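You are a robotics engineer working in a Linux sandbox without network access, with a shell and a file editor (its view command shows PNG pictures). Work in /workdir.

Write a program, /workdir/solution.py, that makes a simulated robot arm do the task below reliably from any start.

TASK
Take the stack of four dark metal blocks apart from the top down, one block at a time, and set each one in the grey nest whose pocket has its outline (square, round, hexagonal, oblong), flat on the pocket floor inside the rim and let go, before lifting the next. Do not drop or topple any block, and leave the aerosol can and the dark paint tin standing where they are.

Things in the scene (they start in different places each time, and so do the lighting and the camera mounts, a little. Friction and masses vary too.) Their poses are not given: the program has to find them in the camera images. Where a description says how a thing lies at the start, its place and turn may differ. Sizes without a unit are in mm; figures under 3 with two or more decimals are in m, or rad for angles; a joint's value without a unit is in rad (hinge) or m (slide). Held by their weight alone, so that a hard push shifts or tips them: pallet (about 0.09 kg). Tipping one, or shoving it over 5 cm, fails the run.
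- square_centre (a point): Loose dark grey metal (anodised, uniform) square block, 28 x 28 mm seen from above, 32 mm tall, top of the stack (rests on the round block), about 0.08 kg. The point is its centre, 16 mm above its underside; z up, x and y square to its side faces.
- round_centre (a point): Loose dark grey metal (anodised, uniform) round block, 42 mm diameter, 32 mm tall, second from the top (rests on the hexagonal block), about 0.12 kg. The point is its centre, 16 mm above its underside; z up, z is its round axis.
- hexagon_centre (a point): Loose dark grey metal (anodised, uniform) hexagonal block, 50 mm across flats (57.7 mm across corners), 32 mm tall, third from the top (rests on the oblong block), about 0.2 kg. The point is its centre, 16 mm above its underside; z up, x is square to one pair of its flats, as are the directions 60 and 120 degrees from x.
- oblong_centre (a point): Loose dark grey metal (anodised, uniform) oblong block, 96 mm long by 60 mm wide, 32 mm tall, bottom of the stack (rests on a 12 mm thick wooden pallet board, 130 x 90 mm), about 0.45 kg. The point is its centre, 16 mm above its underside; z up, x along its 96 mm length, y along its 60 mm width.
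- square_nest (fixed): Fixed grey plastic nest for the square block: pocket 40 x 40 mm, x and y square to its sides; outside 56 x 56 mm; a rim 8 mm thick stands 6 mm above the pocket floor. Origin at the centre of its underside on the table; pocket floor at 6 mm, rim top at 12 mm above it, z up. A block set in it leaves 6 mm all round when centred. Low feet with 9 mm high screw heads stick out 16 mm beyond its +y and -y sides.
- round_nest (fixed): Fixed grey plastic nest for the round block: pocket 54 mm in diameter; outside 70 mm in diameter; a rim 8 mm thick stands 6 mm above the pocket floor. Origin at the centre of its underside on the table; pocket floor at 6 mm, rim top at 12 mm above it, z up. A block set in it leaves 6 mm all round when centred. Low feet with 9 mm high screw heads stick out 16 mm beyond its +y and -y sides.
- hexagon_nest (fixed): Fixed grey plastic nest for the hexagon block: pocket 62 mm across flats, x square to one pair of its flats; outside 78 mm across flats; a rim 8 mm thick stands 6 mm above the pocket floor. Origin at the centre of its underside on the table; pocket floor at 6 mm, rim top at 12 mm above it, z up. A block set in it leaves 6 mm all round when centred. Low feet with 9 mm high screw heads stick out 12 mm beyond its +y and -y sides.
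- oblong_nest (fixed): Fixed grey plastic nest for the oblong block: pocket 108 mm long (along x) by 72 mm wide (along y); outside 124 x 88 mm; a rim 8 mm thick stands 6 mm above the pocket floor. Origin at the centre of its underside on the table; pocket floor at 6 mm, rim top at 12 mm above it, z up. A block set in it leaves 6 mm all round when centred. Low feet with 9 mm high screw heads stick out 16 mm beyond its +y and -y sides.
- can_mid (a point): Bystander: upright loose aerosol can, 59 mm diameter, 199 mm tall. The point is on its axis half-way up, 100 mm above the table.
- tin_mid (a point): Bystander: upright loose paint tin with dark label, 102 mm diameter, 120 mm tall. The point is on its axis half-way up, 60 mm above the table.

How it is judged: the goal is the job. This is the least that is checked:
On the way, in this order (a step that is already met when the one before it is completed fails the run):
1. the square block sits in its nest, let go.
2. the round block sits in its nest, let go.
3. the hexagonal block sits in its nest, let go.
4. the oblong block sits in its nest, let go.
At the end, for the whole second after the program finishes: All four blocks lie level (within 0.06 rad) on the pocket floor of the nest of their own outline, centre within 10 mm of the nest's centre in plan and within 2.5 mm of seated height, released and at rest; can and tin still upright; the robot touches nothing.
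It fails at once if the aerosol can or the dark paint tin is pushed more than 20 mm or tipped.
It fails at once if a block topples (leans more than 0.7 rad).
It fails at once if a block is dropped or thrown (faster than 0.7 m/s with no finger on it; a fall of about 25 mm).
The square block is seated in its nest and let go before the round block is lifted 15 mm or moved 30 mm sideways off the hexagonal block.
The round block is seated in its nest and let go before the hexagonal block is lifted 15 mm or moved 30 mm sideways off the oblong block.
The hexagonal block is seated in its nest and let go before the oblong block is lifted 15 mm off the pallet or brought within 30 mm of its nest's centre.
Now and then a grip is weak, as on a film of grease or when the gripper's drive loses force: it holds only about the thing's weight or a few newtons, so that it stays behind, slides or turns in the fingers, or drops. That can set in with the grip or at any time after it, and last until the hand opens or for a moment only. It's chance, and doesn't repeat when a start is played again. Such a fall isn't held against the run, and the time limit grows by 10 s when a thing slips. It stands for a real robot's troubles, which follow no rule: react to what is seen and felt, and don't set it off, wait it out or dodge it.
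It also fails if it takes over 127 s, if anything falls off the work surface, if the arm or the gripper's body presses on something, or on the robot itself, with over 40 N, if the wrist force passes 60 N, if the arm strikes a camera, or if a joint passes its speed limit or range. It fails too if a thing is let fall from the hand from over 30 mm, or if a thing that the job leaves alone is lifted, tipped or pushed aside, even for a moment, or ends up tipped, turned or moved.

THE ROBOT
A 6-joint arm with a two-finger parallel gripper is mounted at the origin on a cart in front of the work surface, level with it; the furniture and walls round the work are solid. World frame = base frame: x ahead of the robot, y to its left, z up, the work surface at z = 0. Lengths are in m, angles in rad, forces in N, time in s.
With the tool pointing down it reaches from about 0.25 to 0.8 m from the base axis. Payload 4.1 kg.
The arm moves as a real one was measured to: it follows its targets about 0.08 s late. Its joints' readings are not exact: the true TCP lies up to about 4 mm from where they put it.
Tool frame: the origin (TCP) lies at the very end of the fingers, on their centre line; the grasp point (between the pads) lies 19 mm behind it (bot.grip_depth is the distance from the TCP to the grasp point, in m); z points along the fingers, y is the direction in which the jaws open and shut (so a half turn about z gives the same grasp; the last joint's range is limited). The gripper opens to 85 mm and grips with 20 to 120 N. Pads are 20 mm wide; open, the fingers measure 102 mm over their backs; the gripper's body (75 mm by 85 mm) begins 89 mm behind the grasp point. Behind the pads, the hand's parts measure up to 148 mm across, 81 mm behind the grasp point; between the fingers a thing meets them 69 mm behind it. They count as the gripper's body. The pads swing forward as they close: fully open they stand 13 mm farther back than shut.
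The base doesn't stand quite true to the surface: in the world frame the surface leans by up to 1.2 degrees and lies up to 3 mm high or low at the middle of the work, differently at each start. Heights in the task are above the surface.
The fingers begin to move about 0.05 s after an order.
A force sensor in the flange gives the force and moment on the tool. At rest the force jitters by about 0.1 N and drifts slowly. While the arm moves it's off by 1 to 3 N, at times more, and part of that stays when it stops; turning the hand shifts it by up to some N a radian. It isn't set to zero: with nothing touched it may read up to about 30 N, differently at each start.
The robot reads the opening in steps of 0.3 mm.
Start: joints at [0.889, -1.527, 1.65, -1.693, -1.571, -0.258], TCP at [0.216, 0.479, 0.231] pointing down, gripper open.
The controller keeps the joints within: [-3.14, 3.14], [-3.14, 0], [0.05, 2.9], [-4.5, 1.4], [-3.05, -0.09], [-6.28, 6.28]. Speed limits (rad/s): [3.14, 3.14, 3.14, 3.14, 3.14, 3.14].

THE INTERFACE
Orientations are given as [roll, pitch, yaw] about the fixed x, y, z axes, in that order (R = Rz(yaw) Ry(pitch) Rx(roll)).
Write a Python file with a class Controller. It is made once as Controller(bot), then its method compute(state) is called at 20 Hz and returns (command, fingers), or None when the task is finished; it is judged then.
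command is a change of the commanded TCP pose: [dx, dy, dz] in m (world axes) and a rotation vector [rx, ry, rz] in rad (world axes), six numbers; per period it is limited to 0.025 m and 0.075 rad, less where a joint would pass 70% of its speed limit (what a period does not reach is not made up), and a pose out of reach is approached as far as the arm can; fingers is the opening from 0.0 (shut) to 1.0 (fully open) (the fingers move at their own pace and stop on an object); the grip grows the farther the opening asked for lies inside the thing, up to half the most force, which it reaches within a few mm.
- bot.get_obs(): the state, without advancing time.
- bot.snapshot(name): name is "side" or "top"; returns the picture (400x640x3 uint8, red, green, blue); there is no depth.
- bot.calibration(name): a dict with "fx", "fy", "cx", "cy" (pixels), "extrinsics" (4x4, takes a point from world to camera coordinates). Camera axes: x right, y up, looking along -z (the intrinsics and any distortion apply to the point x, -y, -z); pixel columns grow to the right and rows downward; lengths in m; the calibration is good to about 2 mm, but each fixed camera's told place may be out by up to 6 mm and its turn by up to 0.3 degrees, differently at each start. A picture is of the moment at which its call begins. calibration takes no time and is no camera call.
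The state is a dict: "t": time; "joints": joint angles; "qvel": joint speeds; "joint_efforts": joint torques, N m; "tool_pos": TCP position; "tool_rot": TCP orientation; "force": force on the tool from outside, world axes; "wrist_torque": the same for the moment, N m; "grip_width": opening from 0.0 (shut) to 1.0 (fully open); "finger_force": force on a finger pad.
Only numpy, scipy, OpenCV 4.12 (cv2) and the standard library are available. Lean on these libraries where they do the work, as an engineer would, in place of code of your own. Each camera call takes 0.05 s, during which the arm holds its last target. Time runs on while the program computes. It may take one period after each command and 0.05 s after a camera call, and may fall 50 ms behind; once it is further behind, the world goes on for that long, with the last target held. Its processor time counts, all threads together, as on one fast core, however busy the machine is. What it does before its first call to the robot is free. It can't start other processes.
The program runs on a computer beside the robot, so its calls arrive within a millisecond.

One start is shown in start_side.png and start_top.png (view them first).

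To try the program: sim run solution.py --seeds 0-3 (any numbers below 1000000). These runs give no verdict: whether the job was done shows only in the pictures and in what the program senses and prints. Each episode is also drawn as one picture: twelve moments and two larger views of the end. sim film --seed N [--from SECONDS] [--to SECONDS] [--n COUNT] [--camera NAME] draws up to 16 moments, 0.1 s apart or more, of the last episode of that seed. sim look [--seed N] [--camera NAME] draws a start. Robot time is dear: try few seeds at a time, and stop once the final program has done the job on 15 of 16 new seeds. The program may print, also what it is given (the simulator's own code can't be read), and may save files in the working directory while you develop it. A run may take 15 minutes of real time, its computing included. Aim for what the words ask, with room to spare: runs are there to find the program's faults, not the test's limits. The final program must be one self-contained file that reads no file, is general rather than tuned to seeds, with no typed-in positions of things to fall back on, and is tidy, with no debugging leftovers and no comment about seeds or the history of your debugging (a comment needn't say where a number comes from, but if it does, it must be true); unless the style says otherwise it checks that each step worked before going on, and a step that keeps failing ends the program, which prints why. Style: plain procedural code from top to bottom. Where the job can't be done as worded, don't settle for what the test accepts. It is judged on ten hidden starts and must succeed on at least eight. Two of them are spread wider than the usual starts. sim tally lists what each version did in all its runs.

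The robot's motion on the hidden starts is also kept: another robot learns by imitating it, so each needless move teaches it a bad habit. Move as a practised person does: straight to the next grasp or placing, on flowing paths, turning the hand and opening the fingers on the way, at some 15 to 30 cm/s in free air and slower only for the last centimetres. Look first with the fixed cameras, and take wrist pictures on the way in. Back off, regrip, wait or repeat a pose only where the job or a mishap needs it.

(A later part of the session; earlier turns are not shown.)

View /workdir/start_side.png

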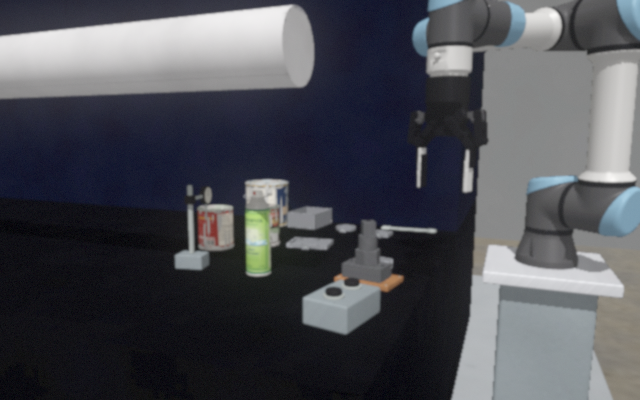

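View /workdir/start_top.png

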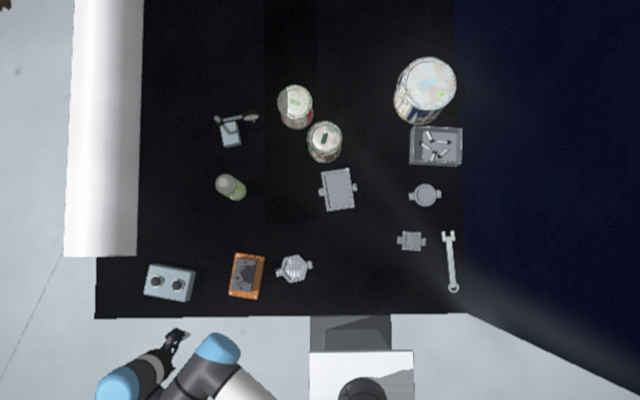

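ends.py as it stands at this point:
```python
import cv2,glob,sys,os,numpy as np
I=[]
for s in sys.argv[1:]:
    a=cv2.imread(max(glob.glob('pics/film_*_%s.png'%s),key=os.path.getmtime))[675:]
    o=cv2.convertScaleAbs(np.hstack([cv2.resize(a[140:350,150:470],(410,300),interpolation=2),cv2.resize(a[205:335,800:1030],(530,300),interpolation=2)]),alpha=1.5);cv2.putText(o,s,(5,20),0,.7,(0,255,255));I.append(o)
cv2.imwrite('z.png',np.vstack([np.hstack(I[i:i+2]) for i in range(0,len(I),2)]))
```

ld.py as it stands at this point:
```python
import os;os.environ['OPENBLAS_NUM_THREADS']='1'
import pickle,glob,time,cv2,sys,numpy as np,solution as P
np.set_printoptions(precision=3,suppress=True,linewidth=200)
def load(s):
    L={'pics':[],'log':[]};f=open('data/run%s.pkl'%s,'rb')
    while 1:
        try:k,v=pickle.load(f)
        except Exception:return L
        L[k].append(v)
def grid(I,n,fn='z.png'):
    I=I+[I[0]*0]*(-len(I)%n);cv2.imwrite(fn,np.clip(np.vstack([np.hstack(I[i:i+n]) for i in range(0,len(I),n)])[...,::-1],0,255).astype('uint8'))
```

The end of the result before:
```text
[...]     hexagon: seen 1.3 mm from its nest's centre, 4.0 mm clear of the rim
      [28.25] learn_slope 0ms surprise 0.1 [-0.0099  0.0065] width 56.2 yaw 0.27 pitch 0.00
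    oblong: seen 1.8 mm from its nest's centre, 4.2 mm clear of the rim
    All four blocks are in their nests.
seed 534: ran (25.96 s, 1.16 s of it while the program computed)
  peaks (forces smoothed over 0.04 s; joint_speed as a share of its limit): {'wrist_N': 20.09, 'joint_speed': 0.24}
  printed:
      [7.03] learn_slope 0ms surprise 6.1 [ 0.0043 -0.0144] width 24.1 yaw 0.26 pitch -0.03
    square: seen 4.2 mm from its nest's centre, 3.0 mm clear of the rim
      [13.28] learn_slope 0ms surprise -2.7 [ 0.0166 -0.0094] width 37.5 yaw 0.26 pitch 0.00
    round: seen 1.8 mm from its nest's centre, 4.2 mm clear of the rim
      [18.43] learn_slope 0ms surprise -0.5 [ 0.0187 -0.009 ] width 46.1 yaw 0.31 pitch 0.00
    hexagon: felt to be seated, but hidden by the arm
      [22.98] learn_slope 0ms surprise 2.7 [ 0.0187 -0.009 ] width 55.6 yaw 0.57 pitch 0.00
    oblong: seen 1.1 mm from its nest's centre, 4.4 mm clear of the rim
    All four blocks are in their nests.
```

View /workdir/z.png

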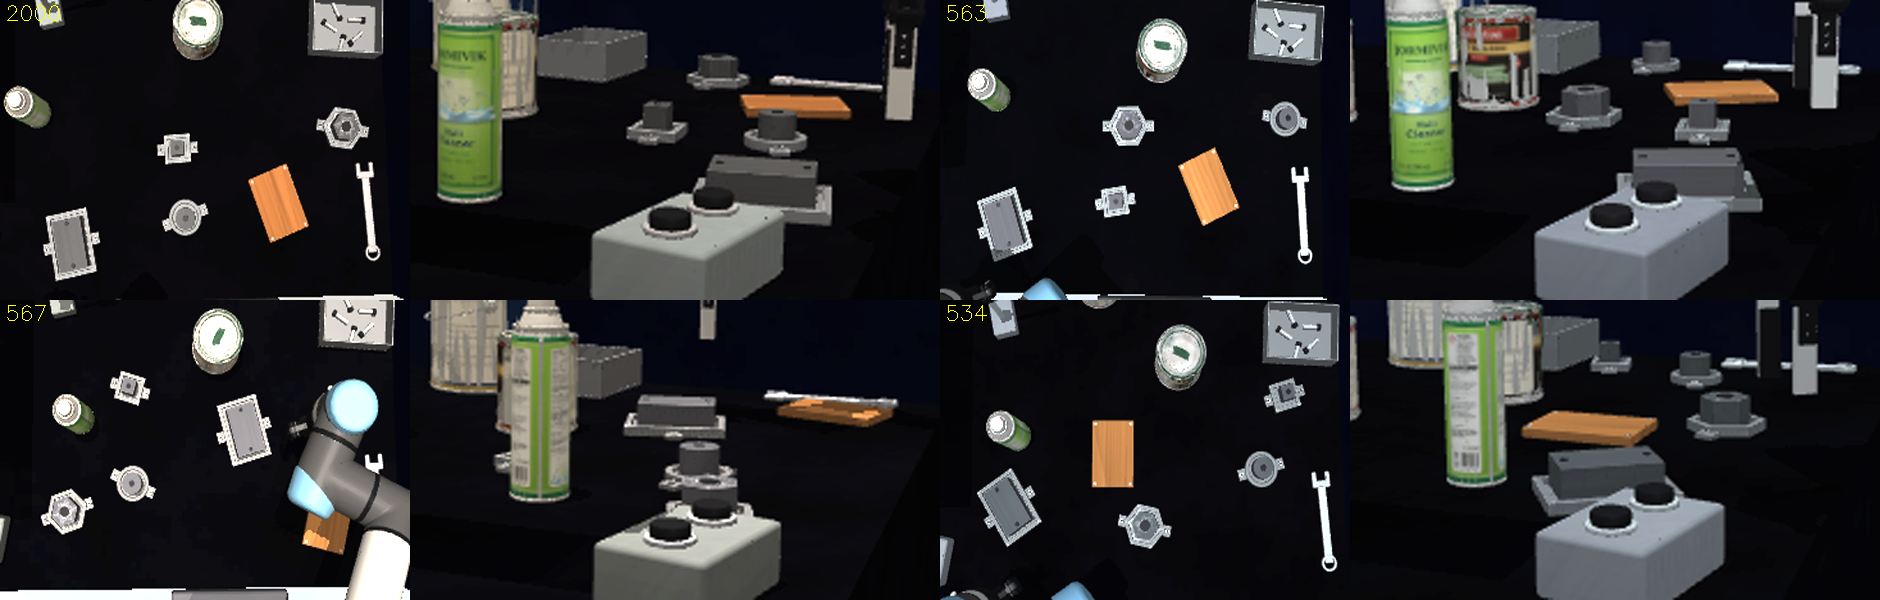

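```bash
cd /workdir; sim run solution.py --seeds 3000-3007 | tee f1.txt | grep -v "drawn\|printed"; python3 ends.py $(seq 3000 3007)
```

View /workdir/z.png

```text
seed 3000: ran (27.72 s, 1.02 s of it while the program computed)
  peaks (forces smoothed over 0.04 s; joint_speed as a share of its limit): {'wrist_N': 21.7, 'joint_speed': 0.33}
    square: the grip went weak at 3.8 s
    square: seen 1.2 mm from its nest's centre, 4.6 mm clear of the rim
    round: seen 1.9 mm from its nest's centre, 4.1 mm clear of the rim
    hexagon: seen 1.5 mm from its nest's centre, 4.1 mm clear of the rim
    oblong: seen 1.0 mm from its nest's centre, 4.7 mm clear of the rim
    All four blocks are in their nests.
seed 3001: ran (31.47 s, 1.82 s of it while the program computed)
  peaks (forces smoothed over 0.04 s; joint_speed as a share of its limit): {'wrist_N': 20.97, 'joint_speed': 0.34}
    square: seen 2.0 mm from its nest's centre, 4.1 mm clear of the rim
    round: seen 0.7 mm from its nest's centre, 5.3 mm clear of the rim
    hexagon: seen 1.4 mm from its nest's centre, 4.7 mm clear of the rim
    oblong: seen 0.4 mm from its nest's centre, 5.4 mm clear of the rim
    All four blocks are in their nests.
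seed 3002: ran (31.95 s, 1.3 s of it while the program computed)
  peaks (forces smoothed over 0.04 s; joint_speed as a share of its limit): {'wrist_N': 14.26, 'joint_speed': 0.25}
    square: seen 1.2 mm from its nest's centre, 4.8 mm clear of the rim
    round: seen 0.0 mm from its nest's centre, 6.0 mm clear of the rim
    hexagon: the grip went weak at 18.6 s
    hexagon: seen 0.8 mm from its nest's centre, 5.1 mm clear of the rim
    oblong: seen 0.0 mm from its nest's centre, 6.0 mm clear of the rim
    All four blocks are in their nests.
seed 3003: ran (28.82 s, 1.17 s of it while the program computed)
  peaks (forces smoothed over 0.04 s; joint_speed as a share of its limit): {'wrist_N': 18.59, 'joint_speed': 0.39}
    square: seen 3.0 mm from its nest's centre, 2.8 mm clear of the rim
    round: seen 2.3 mm from its nest's centre, 3.7 mm clear of the rim
    hexagon: seen 1.4 mm from its nest's centre, 4.4 mm clear of the rim
    oblong: seen 1.3 mm from its nest's centre, 4.8 mm clear of the rim
    All four blocks are in their nests.
seed 3004: ran (29.38 s, 1.23 s of it while the program computed)
  peaks (forces smoothed over 0.04 s; joint_speed as a share of its limit): {'wrist_N': 12.89, 'joint_speed': 0.41}
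    square: seen 2.6 mm from its nest's centre, 3.1 mm clear of the rim
    round: seen 0.9 mm from its nest's centre, 5.1 mm clear of the rim
    hexagon: seen 1.1 mm from its nest's centre, 4.8 mm clear of the rim
    oblong: seen 2.5 mm from its nest's centre, 3.7 mm clear of the rim
    All four blocks are in their nests.
seed 3005: ran (27.33 s, 0.98 s of it while the program computed)
  peaks (forces smoothed over 0.04 s; joint_speed as a share of its limit): {'wrist_N': 18.03, 'joint_speed': 0.41}
    square: seen 0.6 mm from its nest's centre, 5.3 mm clear of the rim
    round: seen 1.0 mm from its nest's centre, 5.0 mm clear of the rim
    hexagon: seen 1.9 mm from its nest's centre, 4.1 mm clear of the rim
    oblong: seen 0.6 mm from its nest's centre, 5.4 mm clear of the rim
    All four blocks are in their nests.
seed 3006: ran (26.92 s, 0.97 s of it while the program computed)
  peaks (forces smoothed over 0.04 s; joint_speed as a share of its limit): {'wrist_N': 17.74, 'joint_speed': 0.29}
    square: seen 0.7 mm from its nest's centre, 4.8 mm clear of the rim
    round: seen 0.9 mm from its nest's centre, 5.1 mm clear of the rim
    hexagon: seen 0.6 mm from its nest's centre, 5.3 mm clear of the rim
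    oblong: seen 1.1 mm from its nest's centre, 4.9 mm clear of the rim
    All four blocks are in their nests.
seed 3007: ran (25.13 s, 1.03 s of it while the program computed)
  peaks (forces smoothed over 0.04 s; joint_speed as a share of its limit): {'wrist_N': 19.59, 'joint_speed': 0.25}
    square: seen 0.3 mm from its nest's centre, 5.4 mm clear of the rim
    round: seen 0.5 mm from its nest's centre, 5.5 mm clear of the rim
    hexagon: seen 0.2 mm from its nest's centre, 5.6 mm clear of the rim
    oblong: seen 0.8 mm from its nest's centre, 5.2 mm clear of the rim
    All four blocks are in their nests.
8 run
```

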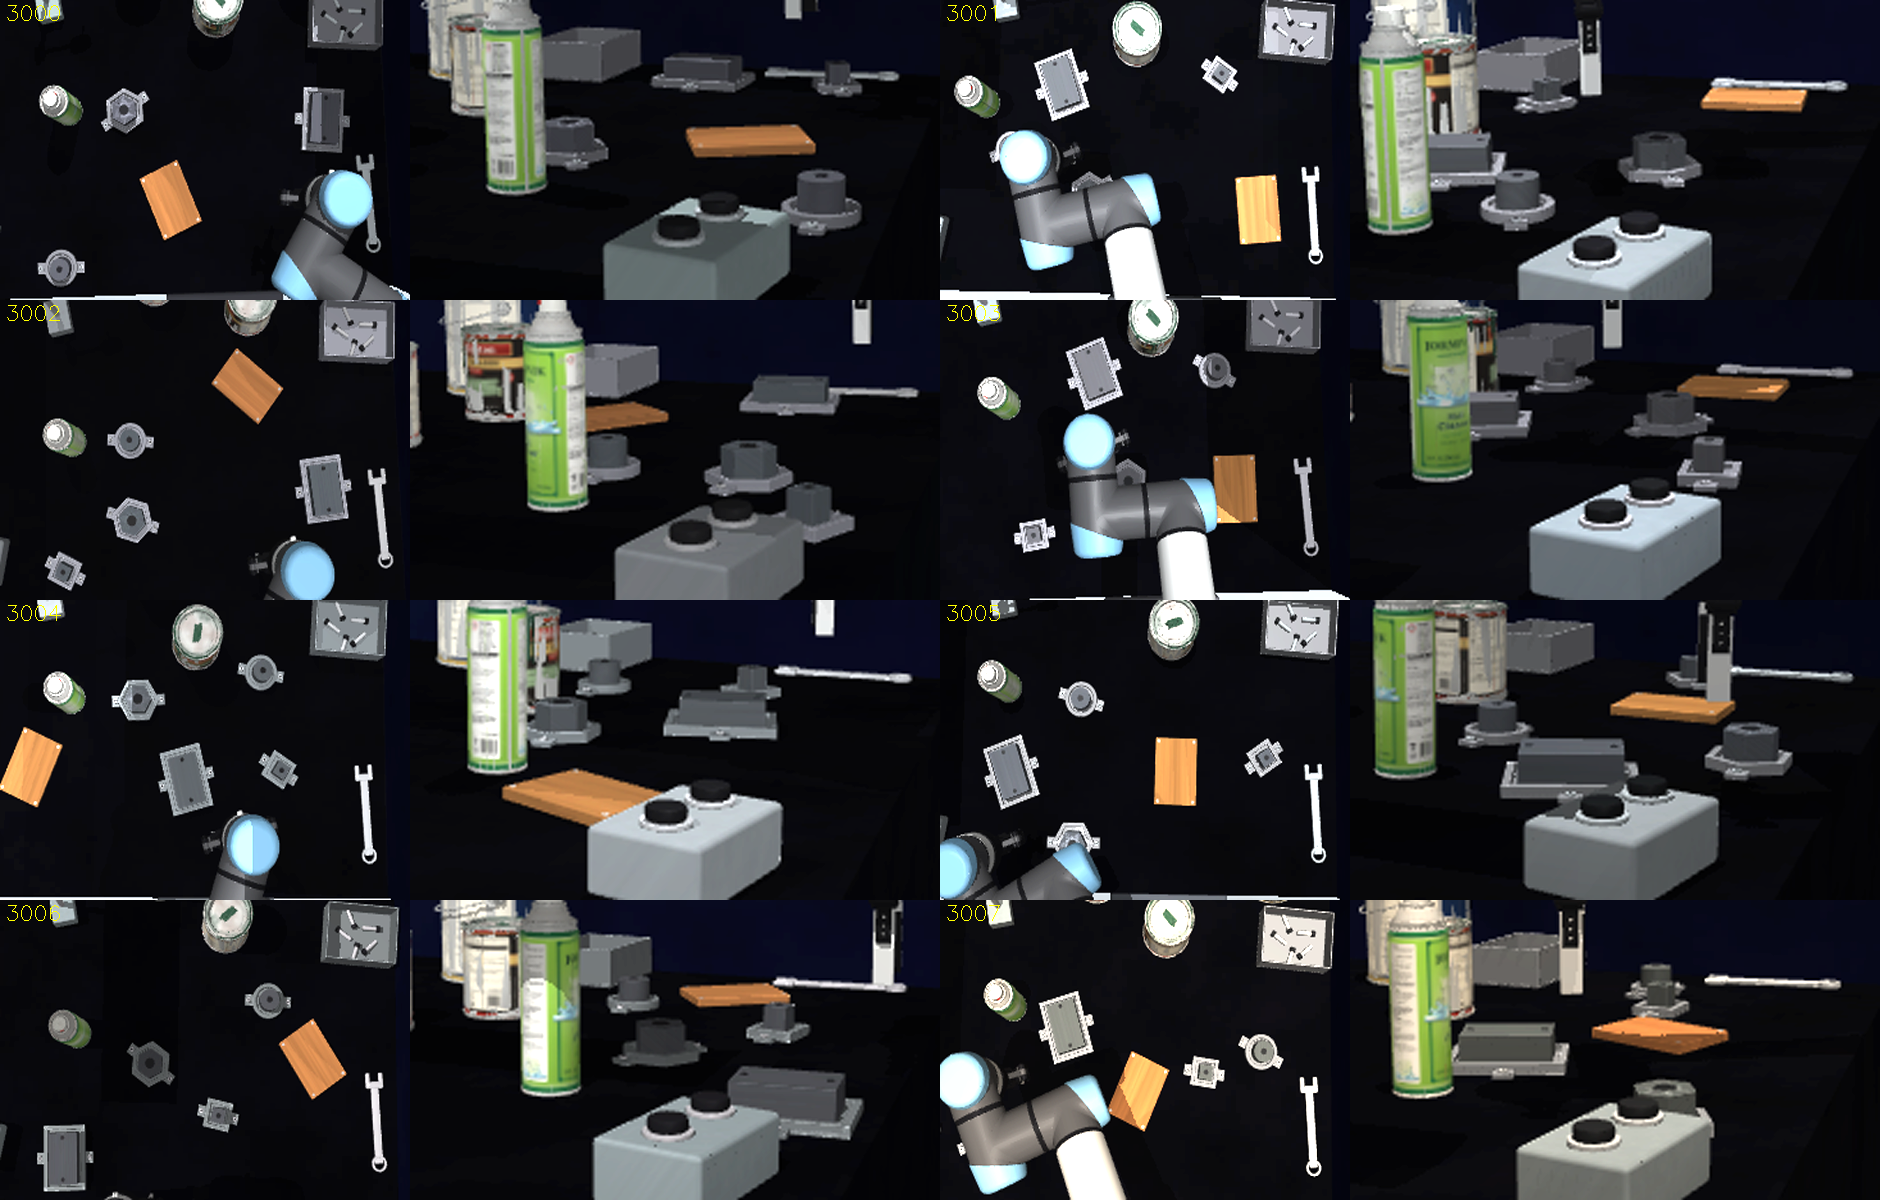

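```bash
cd /workdir; sim run solution.py --seeds 3008-3015 | tee f2.txt | grep -v "drawn\|printed"; python3 ends.py $(seq 3008 3015); sim tally | cut -c1-230
```

View /workdir/z.png

```text
seed 3008: ran (26.38 s, 1.23 s of it while the program computed)
  peaks (forces smoothed over 0.04 s; joint_speed as a share of its limit): {'wrist_N': 15.74, 'joint_speed': 0.27}
    square: seen 1.8 mm from its nest's centre, 3.1 mm clear of the rim
    round: seen 0.6 mm from its nest's centre, 5.4 mm clear of the rim
    hexagon: felt to be seated, but hidden by the arm
    oblong: seen 0.7 mm from its nest's centre, 4.9 mm clear of the rim
    All four blocks are in their nests.
seed 3009: ran (24.96 s, 1.31 s of it while the program computed)
  peaks (forces smoothed over 0.04 s; joint_speed as a share of its limit): {'wrist_N': 19.23, 'joint_speed': 0.49}
    square: seen 1.6 mm from its nest's centre, 4.4 mm clear of the rim
    round: seen 0.4 mm from its nest's centre, 5.6 mm clear of the rim
    hexagon: felt to be seated, but hidden by the arm
    oblong: seen 0.8 mm from its nest's centre, 5.1 mm clear of the rim
    All four blocks are in their nests.
seed 3010: ran (27.27 s, 1.48 s of it while the program computed)
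  peaks (forces smoothed over 0.04 s; joint_speed as a share of its limit): {'wrist_N': 14.28, 'joint_speed': 0.22}
    square: seen 2.0 mm from its nest's centre, 4.3 mm clear of the rim
    round: felt to be seated, but hidden by the arm
    hexagon: seen 0.4 mm from its nest's centre, 5.0 mm clear of the rim
    oblong: seen 3.2 mm from its nest's centre, 3.3 mm clear of the rim
    All four blocks are in their nests.
seed 3011: ran (28.46 s, 1.36 s of it while the program computed)
  peaks (forces smoothed over 0.04 s; joint_speed as a share of its limit): {'wrist_N': 17.33, 'joint_speed': 0.41}
    square: seen 0.3 mm from its nest's centre, 5.0 mm clear of the rim
    round: felt to be seated, but hidden by the arm
    hexagon: the grip went weak at 16.4 s
    hexagon: seen 0.7 mm from its nest's centre, 5.4 mm clear of the rim
    oblong: seen 3.0 mm from its nest's centre, 3.1 mm clear of the rim
    All four blocks are in their nests.
seed 3012: ran (27.97 s, 0.88 s of it while the program computed)
  peaks (forces smoothed over 0.04 s; joint_speed as a share of its limit): {'wrist_N': 19.43, 'joint_speed': 0.28}
    square: seen 1.6 mm from its nest's centre, 4.5 mm clear of the rim
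    round: the grip went weak at 9.2 s
    round: seen 0.7 mm from its nest's centre, 5.3 mm clear of the rim
    hexagon: seen 1.5 mm from its nest's centre, 4.2 mm clear of the rim
    oblong: seen 0.0 mm from its nest's centre, 6.0 mm clear of the rim
    All four blocks are in their nests.
seed 3013: ran (26.72 s, 0.97 s of it while the program computed)
  peaks (forces smoothed over 0.04 s; joint_speed as a share of its limit): {'wrist_N': 17.75, 'joint_speed': 0.27}
    square: seen 1.0 mm from its nest's centre, 5.0 mm clear of the rim
    round: seen 0.8 mm from its nest's centre, 5.2 mm clear of the rim
    hexagon: seen 0.0 mm from its nest's centre, 6.0 mm clear of the rim
    oblong: felt to be seated, but not clearly seen
    All four blocks are in their nests.
seed 3014: ran (23.92 s, 0.92 s of it while the program computed)
  peaks (forces smoothed over 0.04 s; joint_speed as a share of its limit): {'wrist_N': 16.84, 'joint_speed': 0.44}
    square: seen 1.2 mm from its nest's centre, 4.3 mm clear of the rim
    round: seen 0.4 mm from its nest's centre, 5.6 mm clear of the rim
    hexagon: seen 1.8 mm from its nest's centre, 4.2 mm clear of the rim
    oblong: seen 0.0 mm from its nest's centre, 6.0 mm clear of the rim
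    All four blocks are in their nests.
seed 3015: ran (28.14 s, 1.04 s of it while the program computed)
  peaks (forces smoothed over 0.04 s; joint_speed as a share of its limit): {'wrist_N': 16.14, 'joint_speed': 0.46}
    square: seen 1.0 mm from its nest's centre, 4.8 mm clear of the rim
    round: seen 1.2 mm from its nest's centre, 4.8 mm clear of the rim
    hexagon: felt to be seated, but hidden by the arm
    oblong: seen 1.0 mm from its nest's centre, 4.7 mm clear of the rim
    All four blocks are in their nests.
8 run
versions 1-7: 37 runs
version 8, dev.py: 3 runs, on seeds 13-15; peak wrist force 38 N, highest fall 16 mm, largest shift of a thing to be left alone 2 mm
version 9, dev.py: 1 runs, on seeds 14; peak wrist force 22 N, highest fall 2 mm, largest shift of a thing to be left alone 0 mm
version 10, dev.py: 1 runs, on seeds 16; peak wrist force 15 N, highest fall 0 mm, largest shift of a thing to be left alone 0 mm
version 11, dev.py: 2 runs, on seeds 17-18; peak wrist force 17 N, highest fall 0 mm, largest shift of a thing to be left alone 0 mm
version 12, dev.py: 2 runs, on seeds 17-18; peak wrist force 18 N, highest fall 1 mm, largest shift of a thing to be left alone 0 mm
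version 13, solution.py: 8 runs, on seeds 1000-1007; peak wrist force 19 N, highest fall 0 mm, largest shift of a thing to be left alone 0 mm
version 14, dev.py: 1 runs, on seeds 1004; peak wrist force 20 N, highest fall 0 mm, largest shift of a thing to be left alone 0 mm
version 15, dev.py: 6 runs, on seeds 510,537,549,561,577,1004; peak wrist force 29 N, highest fall 0 mm, largest shift of a thing to be left alone 0 mm
version 16, solution.py: 8 runs, on seeds 2000-2007; peak wrist force 25 N, highest fall 0 mm, largest shift of a thing to be left alone 0 mm
version 17, dev.py: 1 runs, on seeds 2000; peak wrist force 17 N, highest fall 0 mm, largest shift of a thing to be left alone 0 mm
version 18, dev.py: 4 runs, on seeds 534,563,567,2000; peak wrist force 22 N, highest fall 0 mm, largest shift of a thing to be left alone 0 mm
version 19, solution.py as it stands: 16 runs, on seeds 3000-3015; peak wrist force 22 N, highest fall 0 mm, largest shift of a thing to be left alone 0 mm
```

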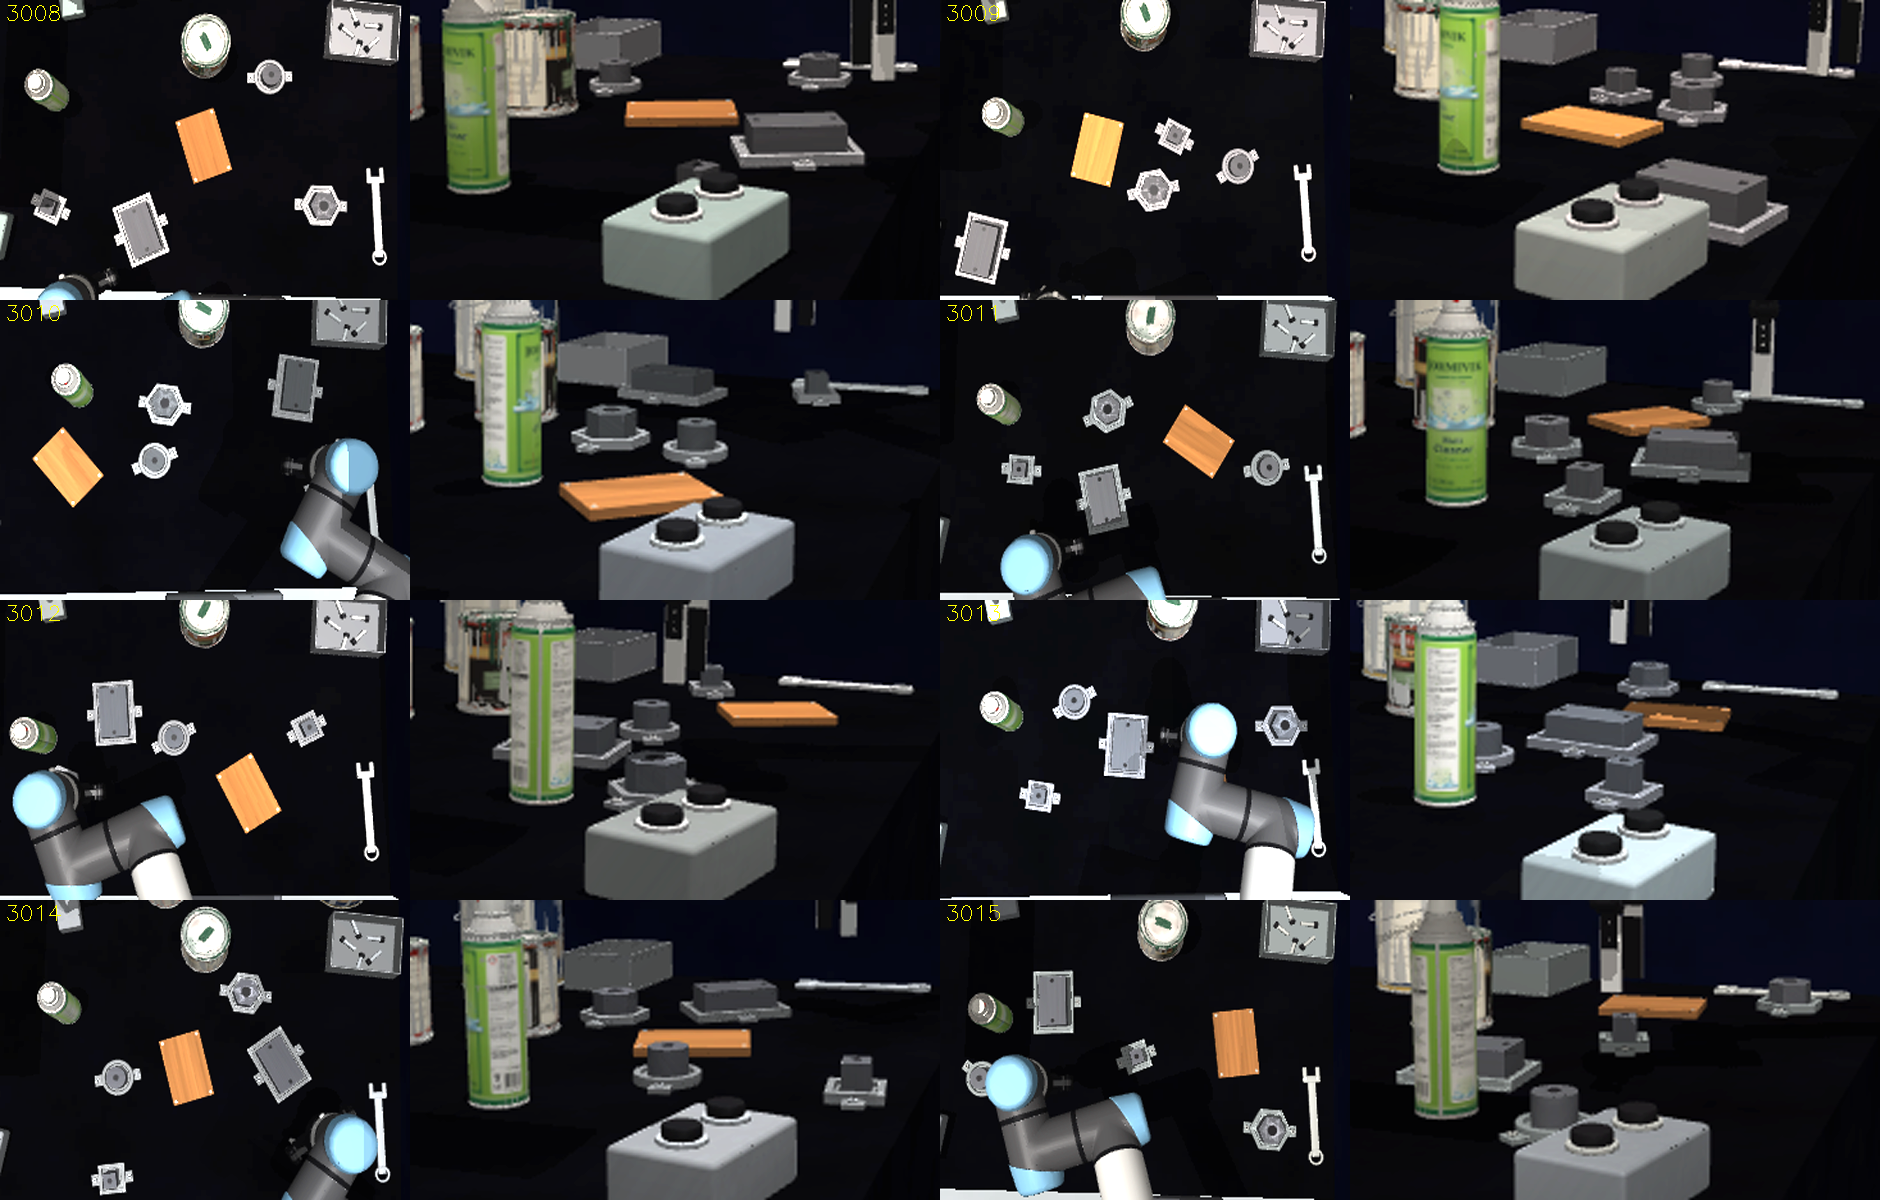

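```bash
cd /workdir; cat > t14.py <<'E'
from ld import *
for s,t,n,at in((11,19.5,'hexagon',(.53,-.07)),(11,30.3,'oblong',(.48,-.04)),(12,12.4,'round',(.61,.16)),(14,6.5,'square',None),(17,8.3,'square',None)):
    L=load(s);st,im,w=min(L['pics'],key=lambda p:abs(p[0]['t']-t))
    class B:
        def get_obs(s):return st
        def snapshot(s,n):return im
    w.setdefault('first_picture',np.float32(L['pics'][0][1]))
    w.update(bot=B(),pitch=0.,orientation=P.Rotation.from_euler('z',w['target'][3]),stayed_firm=False,bystander_mask=P.find_bystanders(w['camera'],w['first_picture'],w['nests'],w['pallet']))
    def run(g):
        try:
            c=next(g)
            while 1:c=g.send(dict(st,grip_width=c[1]))
        except StopIteration as e:return e.value
        except P.Failure as e:return e
    print(s,n,run(P.find_again(w,n,at and np.array(at))),w['blocks'][n]);a,b,p=P.choose_grasp(w,n);run(P.reach_for(w,n,a,p,True))
E
python3 t14.py; cat f1.txt f2.txt | grep -c "mm from"; sim tally | tail -1
```

```text
11 hexagon False (array([ 0.518, -0.041,  1.236]), 0.032)
11 oblong False (array([ 0.466, -0.025,  2.956]), 0.032)
12 round the round block has toppled: its mark does not face up (array([ 0.656,  0.224, -0.148]), np.float64(0.108))
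14 square False (array([ 0.575, -0.084,  1.244]), np.float64(0.14))
17 square False (array([ 0.479, -0.086,  0.124]), 0.041)
58
version 19, solution.py as it stands: 16 runs, on seeds 3000-3015; peak wrist force 22 N, highest fall 0 mm, largest shift of a thing to be left alone 0 mm
```

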